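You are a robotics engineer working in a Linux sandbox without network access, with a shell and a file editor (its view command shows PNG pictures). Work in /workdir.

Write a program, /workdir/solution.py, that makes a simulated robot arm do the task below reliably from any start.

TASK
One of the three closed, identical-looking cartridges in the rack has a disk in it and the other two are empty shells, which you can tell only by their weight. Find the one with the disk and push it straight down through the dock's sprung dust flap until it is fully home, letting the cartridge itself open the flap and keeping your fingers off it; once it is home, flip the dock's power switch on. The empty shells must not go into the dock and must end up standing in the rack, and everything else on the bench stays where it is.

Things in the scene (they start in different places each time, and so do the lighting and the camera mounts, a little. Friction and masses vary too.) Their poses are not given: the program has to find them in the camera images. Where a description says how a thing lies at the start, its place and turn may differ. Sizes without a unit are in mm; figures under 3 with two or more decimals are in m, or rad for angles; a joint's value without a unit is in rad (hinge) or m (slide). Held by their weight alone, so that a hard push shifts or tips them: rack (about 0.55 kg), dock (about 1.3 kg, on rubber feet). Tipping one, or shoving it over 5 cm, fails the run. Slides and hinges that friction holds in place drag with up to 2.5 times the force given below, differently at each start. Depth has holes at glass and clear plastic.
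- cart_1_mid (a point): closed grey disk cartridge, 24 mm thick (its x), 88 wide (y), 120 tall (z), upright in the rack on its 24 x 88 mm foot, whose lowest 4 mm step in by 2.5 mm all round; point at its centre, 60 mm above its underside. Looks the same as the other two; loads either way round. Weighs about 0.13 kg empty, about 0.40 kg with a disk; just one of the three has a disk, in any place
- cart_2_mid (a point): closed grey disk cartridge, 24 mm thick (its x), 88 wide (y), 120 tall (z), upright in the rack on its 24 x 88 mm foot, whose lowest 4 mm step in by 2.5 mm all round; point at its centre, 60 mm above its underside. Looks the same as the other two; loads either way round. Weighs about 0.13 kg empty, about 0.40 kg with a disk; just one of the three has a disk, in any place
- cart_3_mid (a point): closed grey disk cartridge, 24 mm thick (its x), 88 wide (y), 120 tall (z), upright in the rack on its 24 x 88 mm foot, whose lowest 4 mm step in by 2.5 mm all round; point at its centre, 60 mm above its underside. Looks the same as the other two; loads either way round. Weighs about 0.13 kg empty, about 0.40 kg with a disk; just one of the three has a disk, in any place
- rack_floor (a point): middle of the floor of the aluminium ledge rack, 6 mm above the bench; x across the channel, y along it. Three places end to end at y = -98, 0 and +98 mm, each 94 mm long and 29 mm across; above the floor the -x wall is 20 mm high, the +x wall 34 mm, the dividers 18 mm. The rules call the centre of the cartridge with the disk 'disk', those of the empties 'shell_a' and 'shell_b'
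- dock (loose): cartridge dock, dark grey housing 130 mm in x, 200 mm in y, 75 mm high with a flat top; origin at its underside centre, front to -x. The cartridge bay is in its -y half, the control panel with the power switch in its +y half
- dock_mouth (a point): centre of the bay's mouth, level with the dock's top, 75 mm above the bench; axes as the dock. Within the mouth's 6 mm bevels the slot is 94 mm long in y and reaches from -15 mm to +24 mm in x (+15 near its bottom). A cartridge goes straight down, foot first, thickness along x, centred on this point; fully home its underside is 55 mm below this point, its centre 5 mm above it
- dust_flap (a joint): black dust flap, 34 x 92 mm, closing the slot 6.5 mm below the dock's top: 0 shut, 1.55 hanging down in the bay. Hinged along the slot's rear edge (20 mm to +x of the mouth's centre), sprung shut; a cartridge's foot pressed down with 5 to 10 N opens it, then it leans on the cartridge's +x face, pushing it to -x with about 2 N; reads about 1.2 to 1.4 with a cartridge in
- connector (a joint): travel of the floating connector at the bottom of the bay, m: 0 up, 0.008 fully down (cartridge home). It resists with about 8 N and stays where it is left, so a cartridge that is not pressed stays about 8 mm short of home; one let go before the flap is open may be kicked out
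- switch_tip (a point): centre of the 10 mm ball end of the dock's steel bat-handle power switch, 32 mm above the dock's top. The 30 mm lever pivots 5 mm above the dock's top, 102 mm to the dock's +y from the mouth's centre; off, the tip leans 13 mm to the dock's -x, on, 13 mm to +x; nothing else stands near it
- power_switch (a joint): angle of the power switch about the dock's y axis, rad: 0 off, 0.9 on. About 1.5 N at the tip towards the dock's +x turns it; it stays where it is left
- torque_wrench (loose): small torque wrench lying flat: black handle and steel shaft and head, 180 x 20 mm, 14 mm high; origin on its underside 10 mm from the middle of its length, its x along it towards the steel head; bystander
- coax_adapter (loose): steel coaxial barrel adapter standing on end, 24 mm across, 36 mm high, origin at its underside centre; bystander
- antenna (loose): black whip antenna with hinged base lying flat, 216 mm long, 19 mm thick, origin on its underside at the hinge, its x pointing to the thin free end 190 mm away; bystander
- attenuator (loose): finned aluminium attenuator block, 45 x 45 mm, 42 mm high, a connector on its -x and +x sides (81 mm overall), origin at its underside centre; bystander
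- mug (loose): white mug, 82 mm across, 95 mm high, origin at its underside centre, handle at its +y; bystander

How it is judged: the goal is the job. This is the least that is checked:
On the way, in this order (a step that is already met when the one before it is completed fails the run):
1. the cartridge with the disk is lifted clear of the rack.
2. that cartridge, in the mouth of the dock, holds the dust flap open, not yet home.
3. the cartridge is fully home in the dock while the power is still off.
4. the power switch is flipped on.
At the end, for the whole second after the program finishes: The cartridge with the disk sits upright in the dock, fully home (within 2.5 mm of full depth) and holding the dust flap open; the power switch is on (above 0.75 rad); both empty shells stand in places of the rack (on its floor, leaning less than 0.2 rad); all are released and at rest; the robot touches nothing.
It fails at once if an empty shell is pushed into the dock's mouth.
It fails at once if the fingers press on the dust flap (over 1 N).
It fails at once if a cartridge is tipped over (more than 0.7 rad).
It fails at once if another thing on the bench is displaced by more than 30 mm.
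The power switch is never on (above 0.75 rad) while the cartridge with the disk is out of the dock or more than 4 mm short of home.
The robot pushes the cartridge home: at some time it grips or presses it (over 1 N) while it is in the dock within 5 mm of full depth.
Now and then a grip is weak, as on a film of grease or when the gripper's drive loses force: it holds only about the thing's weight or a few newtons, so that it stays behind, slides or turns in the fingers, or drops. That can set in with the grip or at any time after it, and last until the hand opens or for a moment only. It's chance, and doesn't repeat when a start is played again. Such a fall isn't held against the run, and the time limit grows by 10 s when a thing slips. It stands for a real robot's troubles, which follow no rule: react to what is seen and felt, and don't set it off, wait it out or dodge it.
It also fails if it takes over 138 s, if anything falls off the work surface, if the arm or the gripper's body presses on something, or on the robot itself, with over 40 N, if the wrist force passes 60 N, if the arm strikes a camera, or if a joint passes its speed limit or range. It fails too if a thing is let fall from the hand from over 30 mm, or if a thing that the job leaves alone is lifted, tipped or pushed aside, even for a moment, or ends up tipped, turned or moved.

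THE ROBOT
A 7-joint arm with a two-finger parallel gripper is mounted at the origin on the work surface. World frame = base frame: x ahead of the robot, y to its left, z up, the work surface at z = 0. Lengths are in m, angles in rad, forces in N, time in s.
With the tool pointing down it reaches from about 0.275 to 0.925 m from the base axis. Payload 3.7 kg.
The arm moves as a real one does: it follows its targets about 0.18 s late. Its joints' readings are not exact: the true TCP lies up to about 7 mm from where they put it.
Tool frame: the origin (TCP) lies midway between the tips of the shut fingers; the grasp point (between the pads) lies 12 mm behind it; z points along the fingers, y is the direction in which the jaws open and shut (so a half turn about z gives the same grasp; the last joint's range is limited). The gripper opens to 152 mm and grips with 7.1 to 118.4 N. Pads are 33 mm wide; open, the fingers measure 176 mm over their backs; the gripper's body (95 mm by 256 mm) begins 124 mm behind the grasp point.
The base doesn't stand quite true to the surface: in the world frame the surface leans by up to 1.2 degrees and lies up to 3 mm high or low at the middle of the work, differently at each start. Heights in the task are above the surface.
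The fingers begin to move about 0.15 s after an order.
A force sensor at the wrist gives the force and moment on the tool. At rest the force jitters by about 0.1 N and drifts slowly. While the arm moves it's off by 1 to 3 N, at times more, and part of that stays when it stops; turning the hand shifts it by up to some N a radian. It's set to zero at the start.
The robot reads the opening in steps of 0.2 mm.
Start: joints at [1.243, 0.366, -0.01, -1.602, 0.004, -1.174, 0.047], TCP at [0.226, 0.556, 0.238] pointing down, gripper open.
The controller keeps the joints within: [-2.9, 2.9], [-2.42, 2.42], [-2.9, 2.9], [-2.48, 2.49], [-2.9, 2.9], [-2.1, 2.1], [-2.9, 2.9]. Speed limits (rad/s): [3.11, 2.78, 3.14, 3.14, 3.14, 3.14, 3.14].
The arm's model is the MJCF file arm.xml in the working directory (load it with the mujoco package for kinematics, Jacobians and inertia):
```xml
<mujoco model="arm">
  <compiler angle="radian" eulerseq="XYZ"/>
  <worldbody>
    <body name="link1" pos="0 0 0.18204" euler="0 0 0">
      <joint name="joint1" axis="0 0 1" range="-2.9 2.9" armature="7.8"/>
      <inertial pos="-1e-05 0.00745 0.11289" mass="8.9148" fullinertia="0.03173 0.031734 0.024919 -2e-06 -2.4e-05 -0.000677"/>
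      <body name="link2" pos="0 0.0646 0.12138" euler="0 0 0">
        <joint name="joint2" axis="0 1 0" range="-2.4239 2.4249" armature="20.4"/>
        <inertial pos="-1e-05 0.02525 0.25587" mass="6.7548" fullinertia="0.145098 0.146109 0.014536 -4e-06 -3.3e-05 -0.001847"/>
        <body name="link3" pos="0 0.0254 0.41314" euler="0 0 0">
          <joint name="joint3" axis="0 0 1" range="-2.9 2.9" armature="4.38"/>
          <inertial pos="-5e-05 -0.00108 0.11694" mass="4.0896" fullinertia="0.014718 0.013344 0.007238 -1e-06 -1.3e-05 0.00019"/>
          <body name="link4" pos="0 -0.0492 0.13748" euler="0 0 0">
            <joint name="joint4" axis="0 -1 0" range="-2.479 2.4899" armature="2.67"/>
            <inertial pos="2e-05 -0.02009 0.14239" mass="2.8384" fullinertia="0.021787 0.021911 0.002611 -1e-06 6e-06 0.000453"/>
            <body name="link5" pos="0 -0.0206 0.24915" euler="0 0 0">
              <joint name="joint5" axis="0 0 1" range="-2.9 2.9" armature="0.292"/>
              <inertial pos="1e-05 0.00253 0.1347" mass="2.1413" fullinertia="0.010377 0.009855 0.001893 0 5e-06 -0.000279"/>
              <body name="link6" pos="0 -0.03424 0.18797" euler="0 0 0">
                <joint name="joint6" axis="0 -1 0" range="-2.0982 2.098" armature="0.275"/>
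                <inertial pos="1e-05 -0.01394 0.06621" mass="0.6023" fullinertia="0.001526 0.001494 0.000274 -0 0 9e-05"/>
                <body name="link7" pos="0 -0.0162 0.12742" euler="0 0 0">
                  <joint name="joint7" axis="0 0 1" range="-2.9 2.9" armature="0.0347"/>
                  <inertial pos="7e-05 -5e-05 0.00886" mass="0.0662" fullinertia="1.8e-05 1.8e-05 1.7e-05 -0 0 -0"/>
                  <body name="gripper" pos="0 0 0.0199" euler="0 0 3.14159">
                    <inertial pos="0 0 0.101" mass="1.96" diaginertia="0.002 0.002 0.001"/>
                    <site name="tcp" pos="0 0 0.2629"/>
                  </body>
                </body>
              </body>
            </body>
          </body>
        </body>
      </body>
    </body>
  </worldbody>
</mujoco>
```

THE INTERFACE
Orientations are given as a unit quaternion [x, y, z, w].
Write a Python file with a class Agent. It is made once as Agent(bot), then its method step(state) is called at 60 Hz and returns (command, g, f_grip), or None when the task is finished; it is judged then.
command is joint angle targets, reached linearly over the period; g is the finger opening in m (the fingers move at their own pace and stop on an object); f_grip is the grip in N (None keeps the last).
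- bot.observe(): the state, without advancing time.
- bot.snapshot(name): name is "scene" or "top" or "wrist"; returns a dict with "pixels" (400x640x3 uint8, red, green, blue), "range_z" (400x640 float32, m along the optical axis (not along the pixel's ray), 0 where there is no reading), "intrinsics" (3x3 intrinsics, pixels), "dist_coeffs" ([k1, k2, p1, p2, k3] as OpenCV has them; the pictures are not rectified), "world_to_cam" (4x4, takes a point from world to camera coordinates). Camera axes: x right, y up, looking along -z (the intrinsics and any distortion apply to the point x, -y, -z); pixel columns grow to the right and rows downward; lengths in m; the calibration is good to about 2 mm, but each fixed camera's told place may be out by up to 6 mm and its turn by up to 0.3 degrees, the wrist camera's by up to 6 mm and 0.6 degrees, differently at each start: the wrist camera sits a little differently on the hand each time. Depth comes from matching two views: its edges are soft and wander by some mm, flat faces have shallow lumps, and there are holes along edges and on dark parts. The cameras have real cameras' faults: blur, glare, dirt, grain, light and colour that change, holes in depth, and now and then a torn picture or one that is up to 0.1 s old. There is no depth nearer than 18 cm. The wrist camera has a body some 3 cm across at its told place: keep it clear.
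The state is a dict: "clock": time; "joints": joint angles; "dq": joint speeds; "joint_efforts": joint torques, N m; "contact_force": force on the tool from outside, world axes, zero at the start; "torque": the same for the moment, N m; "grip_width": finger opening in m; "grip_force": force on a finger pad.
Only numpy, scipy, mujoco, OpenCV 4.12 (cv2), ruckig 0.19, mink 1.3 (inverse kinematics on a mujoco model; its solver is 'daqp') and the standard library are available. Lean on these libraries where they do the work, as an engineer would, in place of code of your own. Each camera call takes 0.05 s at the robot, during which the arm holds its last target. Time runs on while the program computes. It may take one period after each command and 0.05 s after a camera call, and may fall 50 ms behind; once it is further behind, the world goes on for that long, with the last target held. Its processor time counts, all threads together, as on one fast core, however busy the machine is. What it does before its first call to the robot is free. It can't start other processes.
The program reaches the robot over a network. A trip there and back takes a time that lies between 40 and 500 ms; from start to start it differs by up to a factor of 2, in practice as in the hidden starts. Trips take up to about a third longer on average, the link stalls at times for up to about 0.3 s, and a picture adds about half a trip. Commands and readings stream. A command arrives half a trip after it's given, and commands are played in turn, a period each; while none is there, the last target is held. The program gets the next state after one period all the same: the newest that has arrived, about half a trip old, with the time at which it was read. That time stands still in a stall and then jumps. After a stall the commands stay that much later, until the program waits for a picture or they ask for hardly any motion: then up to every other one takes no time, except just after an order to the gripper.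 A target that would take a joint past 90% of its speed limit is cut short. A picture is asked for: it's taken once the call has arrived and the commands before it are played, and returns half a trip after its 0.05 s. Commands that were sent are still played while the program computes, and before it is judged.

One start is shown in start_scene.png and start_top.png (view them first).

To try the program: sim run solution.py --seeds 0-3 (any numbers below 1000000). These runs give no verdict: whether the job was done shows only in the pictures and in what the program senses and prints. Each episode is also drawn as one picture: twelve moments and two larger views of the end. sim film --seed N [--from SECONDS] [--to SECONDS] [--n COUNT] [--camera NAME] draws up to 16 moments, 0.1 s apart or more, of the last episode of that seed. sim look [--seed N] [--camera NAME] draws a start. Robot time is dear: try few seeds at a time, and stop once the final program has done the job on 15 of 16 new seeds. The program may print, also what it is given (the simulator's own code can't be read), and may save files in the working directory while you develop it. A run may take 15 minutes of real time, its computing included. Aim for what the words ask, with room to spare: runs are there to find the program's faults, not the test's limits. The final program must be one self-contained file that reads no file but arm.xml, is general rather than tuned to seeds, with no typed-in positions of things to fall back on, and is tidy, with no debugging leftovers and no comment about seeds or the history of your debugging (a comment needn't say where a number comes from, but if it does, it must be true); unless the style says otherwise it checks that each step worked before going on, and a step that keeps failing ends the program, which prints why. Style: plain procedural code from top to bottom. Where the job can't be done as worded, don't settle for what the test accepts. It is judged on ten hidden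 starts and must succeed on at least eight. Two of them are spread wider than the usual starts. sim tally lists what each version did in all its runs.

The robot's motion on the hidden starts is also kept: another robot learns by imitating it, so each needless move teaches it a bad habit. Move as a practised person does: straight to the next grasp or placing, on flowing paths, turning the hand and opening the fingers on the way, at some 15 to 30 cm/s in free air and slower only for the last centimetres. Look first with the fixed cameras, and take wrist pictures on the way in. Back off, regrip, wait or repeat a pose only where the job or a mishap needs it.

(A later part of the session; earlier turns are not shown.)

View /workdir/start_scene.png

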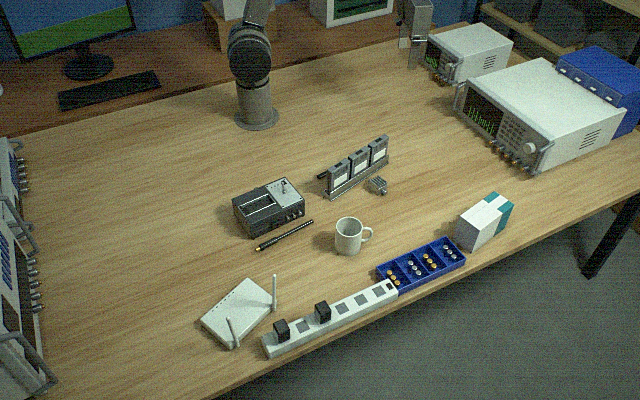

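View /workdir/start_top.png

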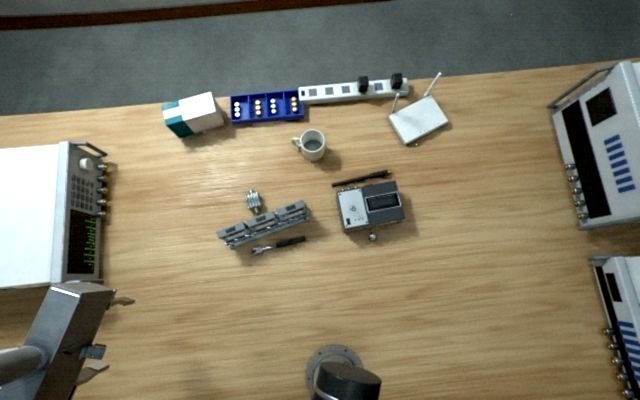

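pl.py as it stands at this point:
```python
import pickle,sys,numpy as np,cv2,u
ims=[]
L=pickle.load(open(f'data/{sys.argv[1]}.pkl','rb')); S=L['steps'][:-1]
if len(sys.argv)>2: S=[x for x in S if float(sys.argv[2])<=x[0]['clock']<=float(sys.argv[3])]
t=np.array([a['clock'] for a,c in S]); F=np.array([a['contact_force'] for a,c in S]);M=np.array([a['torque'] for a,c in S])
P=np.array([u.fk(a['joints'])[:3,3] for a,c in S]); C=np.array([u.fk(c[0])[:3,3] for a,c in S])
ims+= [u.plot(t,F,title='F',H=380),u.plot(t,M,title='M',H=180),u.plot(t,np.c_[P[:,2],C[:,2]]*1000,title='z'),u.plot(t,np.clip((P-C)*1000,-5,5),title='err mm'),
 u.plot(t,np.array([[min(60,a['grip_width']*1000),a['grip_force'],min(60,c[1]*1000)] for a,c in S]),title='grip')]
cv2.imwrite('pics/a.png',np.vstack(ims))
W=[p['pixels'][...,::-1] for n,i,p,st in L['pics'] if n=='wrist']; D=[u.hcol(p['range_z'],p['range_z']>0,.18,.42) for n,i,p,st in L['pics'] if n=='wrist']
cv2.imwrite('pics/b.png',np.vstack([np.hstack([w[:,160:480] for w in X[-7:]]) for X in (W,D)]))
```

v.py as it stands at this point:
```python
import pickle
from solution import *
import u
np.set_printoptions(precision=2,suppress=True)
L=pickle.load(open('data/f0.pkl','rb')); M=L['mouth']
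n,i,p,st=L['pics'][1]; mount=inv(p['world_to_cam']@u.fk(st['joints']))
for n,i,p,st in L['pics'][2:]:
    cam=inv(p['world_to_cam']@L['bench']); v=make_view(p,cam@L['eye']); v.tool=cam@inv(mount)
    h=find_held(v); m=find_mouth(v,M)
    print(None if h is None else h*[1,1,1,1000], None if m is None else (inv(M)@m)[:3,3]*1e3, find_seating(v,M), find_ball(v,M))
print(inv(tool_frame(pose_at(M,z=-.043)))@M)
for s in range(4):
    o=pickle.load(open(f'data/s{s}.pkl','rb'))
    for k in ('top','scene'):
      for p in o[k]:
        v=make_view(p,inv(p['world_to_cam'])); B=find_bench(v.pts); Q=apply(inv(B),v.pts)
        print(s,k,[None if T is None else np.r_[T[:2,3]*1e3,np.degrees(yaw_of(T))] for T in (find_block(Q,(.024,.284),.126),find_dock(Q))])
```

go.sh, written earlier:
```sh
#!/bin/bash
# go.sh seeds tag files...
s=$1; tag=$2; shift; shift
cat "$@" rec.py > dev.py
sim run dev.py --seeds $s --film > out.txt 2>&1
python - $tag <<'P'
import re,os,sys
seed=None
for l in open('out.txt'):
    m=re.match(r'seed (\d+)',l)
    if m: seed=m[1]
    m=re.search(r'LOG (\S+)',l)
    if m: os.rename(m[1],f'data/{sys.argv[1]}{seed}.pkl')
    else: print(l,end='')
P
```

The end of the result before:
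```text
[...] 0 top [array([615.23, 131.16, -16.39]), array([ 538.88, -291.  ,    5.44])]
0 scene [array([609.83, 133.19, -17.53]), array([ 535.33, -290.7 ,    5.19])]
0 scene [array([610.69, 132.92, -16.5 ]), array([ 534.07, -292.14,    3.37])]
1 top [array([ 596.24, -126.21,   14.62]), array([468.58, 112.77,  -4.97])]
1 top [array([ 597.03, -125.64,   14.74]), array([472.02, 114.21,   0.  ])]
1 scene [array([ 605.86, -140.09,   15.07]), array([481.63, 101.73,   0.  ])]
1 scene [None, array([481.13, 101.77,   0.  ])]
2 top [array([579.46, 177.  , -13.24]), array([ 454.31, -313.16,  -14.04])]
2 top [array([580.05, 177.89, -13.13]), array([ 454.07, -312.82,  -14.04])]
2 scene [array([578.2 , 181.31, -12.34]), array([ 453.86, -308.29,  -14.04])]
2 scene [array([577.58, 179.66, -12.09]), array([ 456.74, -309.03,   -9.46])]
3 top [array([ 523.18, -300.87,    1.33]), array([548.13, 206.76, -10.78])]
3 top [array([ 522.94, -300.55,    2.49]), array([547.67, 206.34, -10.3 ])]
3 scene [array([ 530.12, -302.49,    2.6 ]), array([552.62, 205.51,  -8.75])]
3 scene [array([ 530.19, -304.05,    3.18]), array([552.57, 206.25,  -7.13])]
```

```bash
cd /workdir; ./go.sh 0-3 g solution.py; python pl.py g0
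```

View /workdir/pics/a.png

```text
seed 0: ran (11.2 s, 0.18 s of it while the program computed)
  peaks (forces smoothed over 0.04 s; joint_speed as a share of its limit): {'wrist_N': 36.27, 'joint_speed': 0.18}
  printed:
    cartridge weighs 1.16 N
    stopped: the hand ran into something
seed 1: ran (20.01 s, 0.18 s of it while the program computed)
  peaks (forces smoothed over 0.04 s; joint_speed as a share of its limit): {'wrist_N': 51.78, 'joint_speed': 0.26}
  printed:
    cartridge weighs 3.43 N
    held [  1.9  -0.1 -39.3] 0.47 [ 0.54736996  0.20867025 -3.32352959]
    cartridge is -0.1 mm short of home
    switch tip is at 13.7 mm
    done: the cartridge is home and the power is on
seed 2: ran (25.74 s, 0.25 s of it while the program computed)
  peaks (forces smoothed over 0.04 s; joint_speed as a share of its limit): {'wrist_N': 54.31, 'joint_speed': 0.19}
  printed:
    cartridge weighs 1.43 N
    cartridge weighs 0.93 N
    cartridge weighs 4.29 N
    held [ -0.1   0.4 -45.1] 0.41 [-0.08525934 -0.0793451  -5.52979968]
    cartridge is -0.4 mm short of home
    switch tip is at 14.1 mm
    done: the cartridge is home and the power is on
seed 3: ran (29.99 s, 0.23 s of it while the program computed)
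  peaks (forces smoothed over 0.04 s; joint_speed as a share of its limit): {'wrist_N': 47.89, 'joint_speed': 0.27}
  printed:
    cartridge weighs 1.12 N
    cartridge weighs 0.20 N
    that is neither shell nor disk, so it slipped: gripping again
    cartridge weighs 1.23 N
    cartridge weighs 4.05 N
    held [  1.7   0.2 -44.6] 0.59 [ 0.027266   -0.08497543 -6.01290861]
    cartridge is -0.3 mm short of home
    switch tip is at 13.6 mm
    done: the cartridge is home and the power is on
seed 0 drawn, picture: /workdir/pics/film_13_0.png
seed 1 drawn, picture: /workdir/pics/film_13_1.png
seed 2 drawn, picture: /workdir/pics/film_13_2.png
seed 3 drawn, picture: /workdir/pics/film_13_3.png
4 run
```

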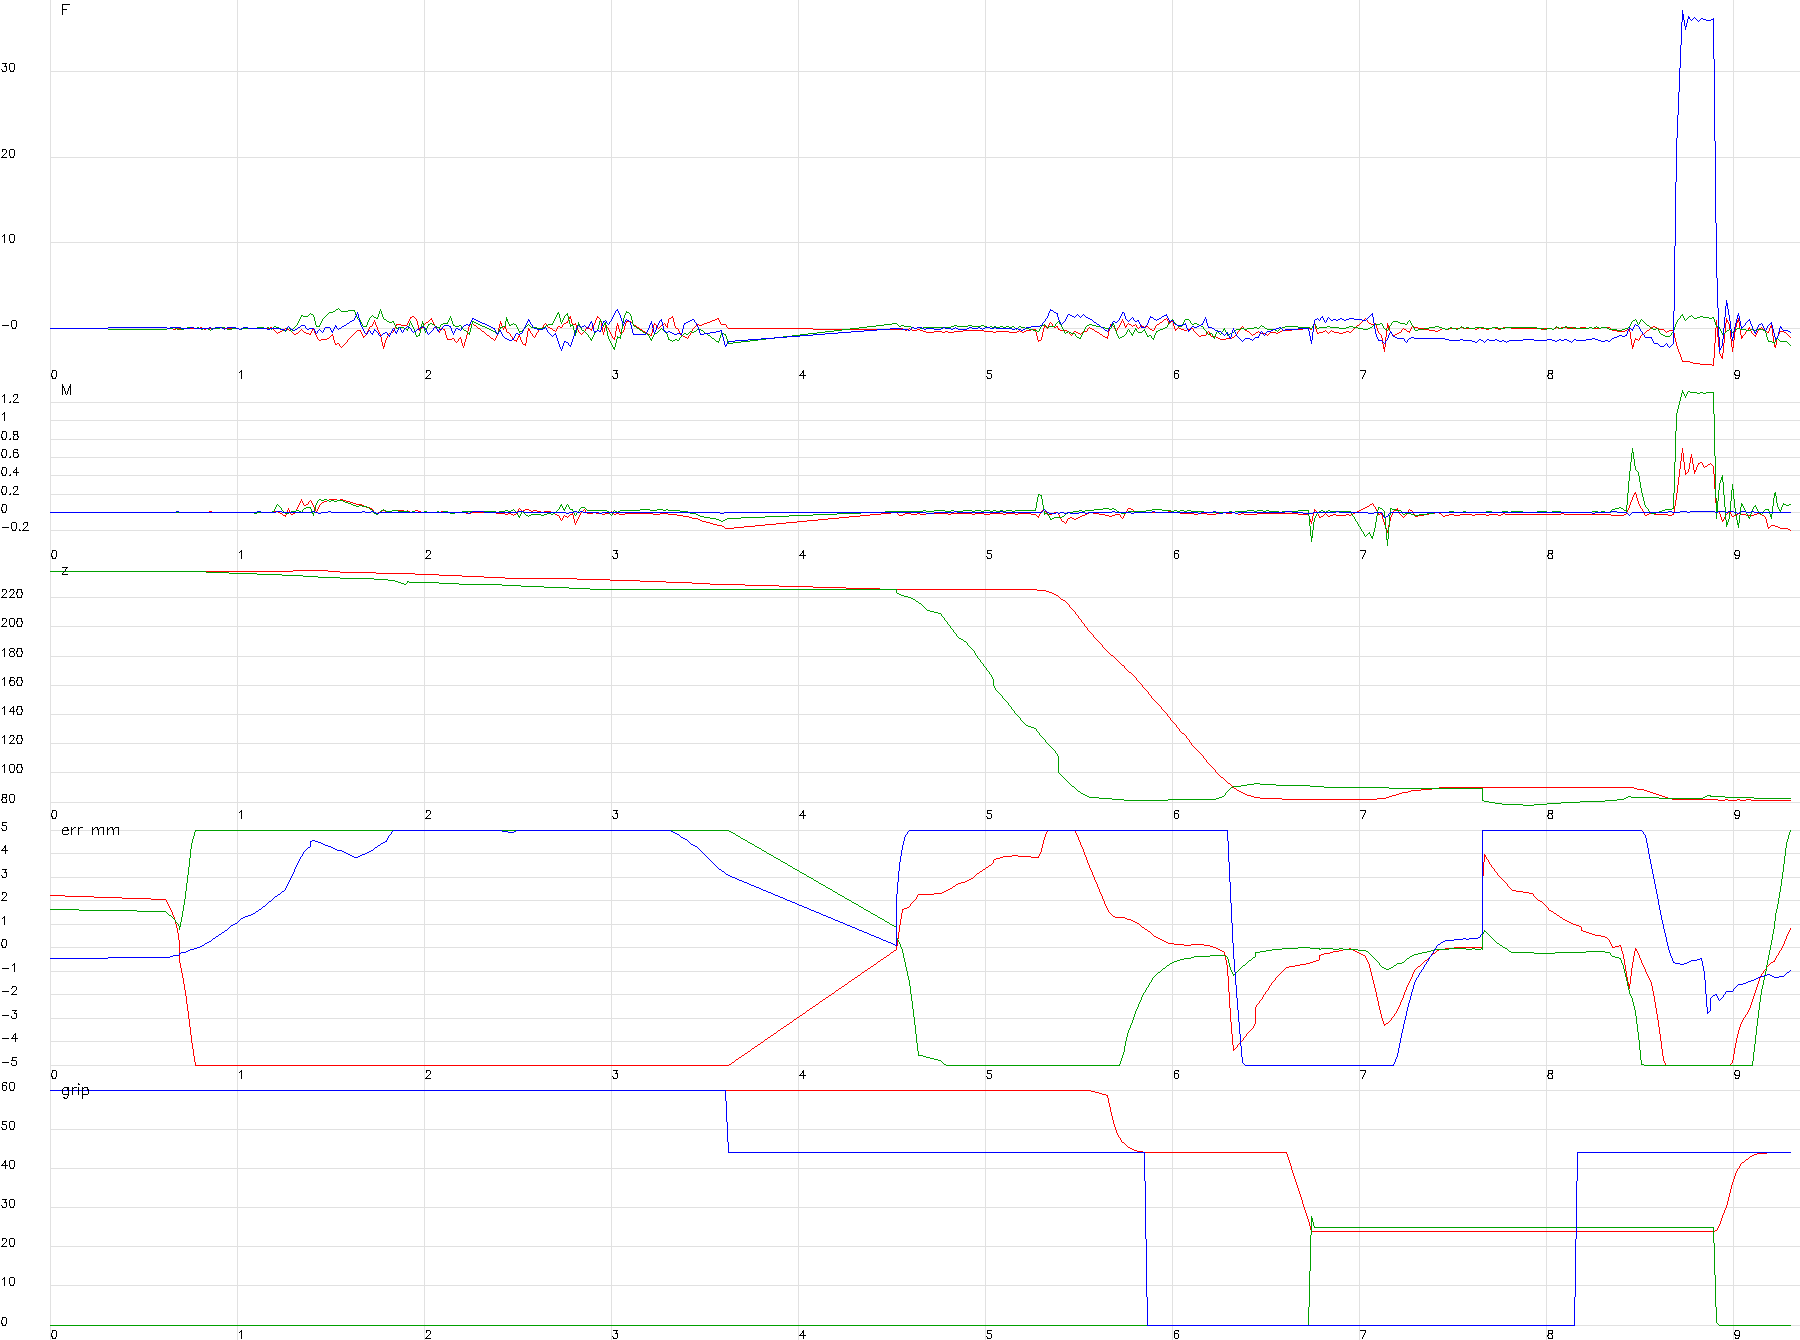

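```bash
cd /workdir; python pl.py g3 6 29; cat > v.py <<'E'
import pickle,sys,numpy as np,cv2,u
ims=[]
for tag,t0,t1 in [('g2',5,10),('g3',6,11)]:
    L=pickle.load(open(f'data/{tag}.pkl','rb')); S=L['steps'][:-1]
    t=np.array([a['clock'] for a,c in S]); Q=np.array([a['joints'] for a,c in S]); C=np.array([c[0] for a,c in S]);E=np.array([a['joint_efforts'] for a,c in S])
    G=np.array([a['grip_force'] for a,c in S]); i=np.argmax(G>5); k=(t>t[i]-1)&(t<t[i]+2.6)
    T0=u.fk(Q[i]); P=np.array([(np.linalg.inv(T0)@u.fk(q)@[0,0,.077,1])[:3] for q in Q[k]])*1000
    ims.append(u.plot(t[k],P,yr=(-10,6),title='foot in tool0'))
    ims.append(u.plot(t[k],(Q[k]-Q[i])[:,[1,3,5]]*1000,yr=(-20,15),title='j2 j4 j6'))
    ims.append(u.plot(t[k],(E[k]-E[i])[:,[1,3,5]]/[36,13,2.45],title='tau/Fc'))
cv2.imwrite('pics/b.png',np.vstack(ims))
E
python v.py
```

View /workdir/pics/a.png

View /workdir/pics/b.png

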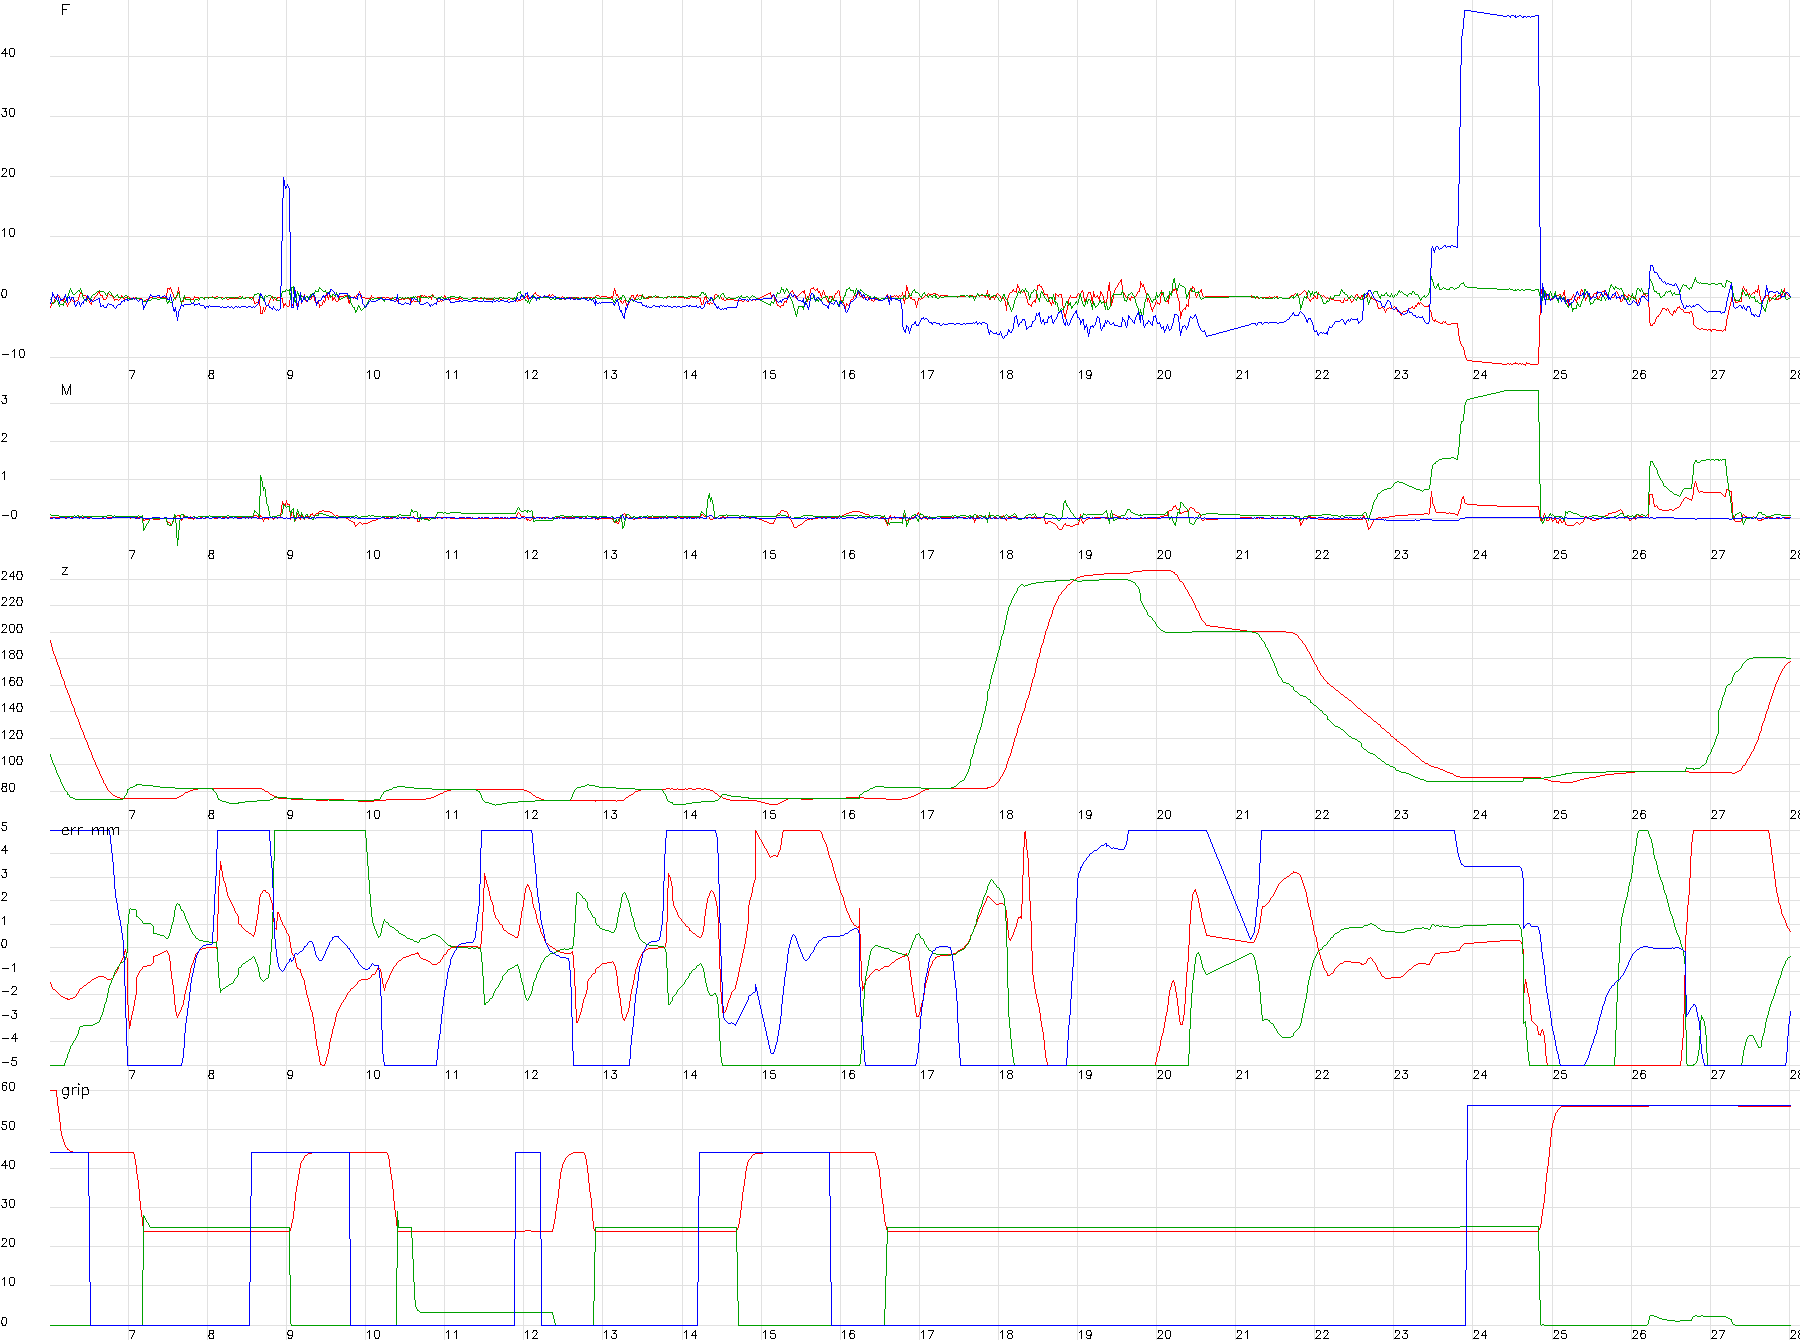

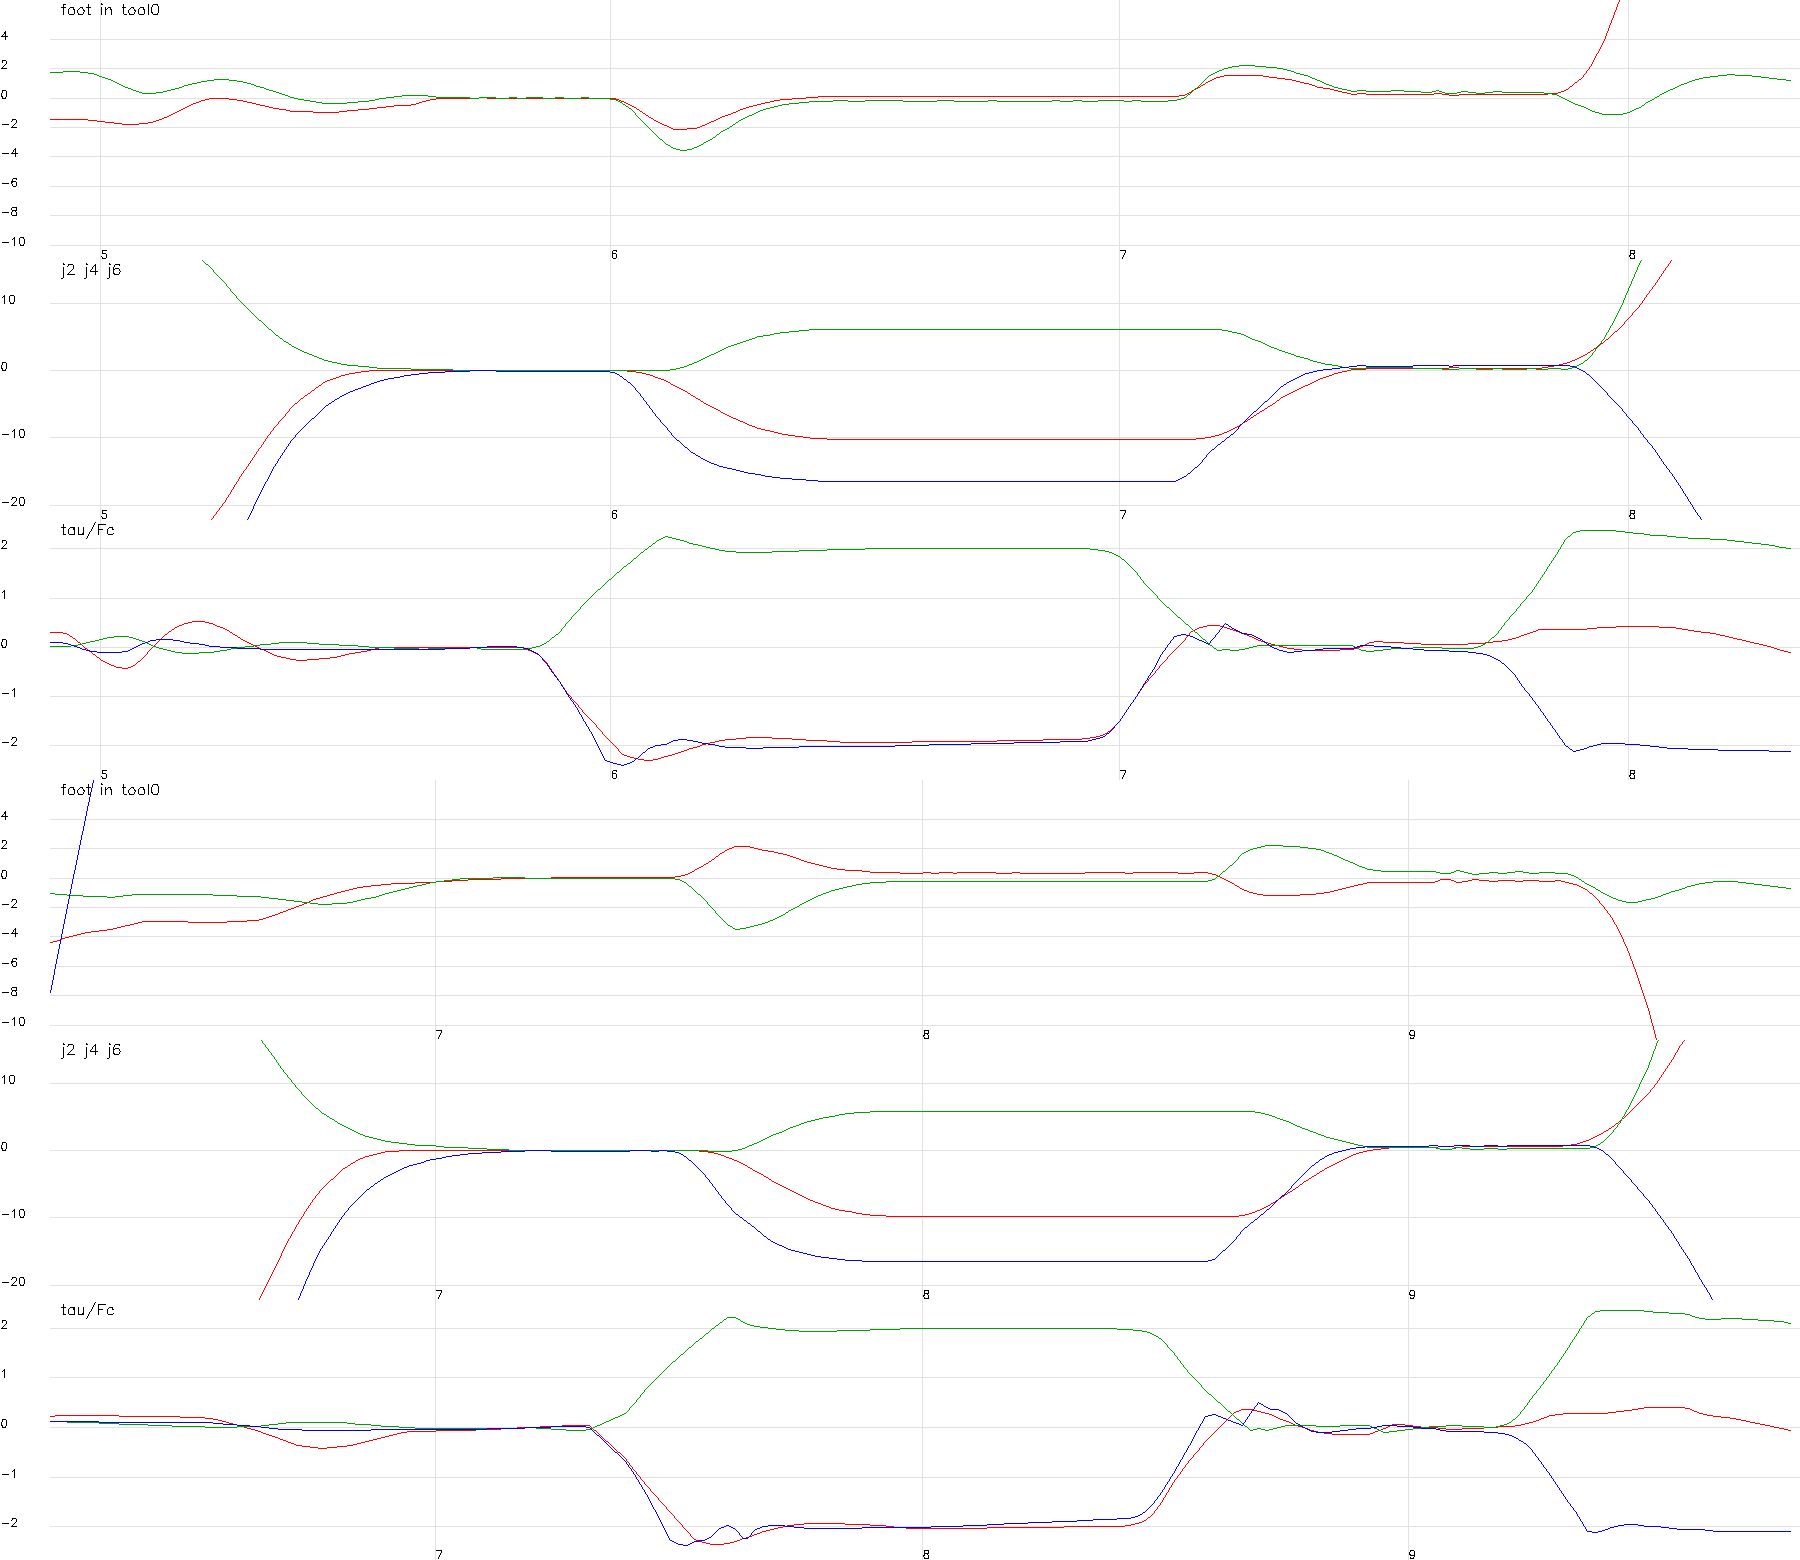

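```bash
cd /workdir; python pl.py g1 5 19
```

View /workdir/pics/a.png

View /workdir/pics/film_13_1.png

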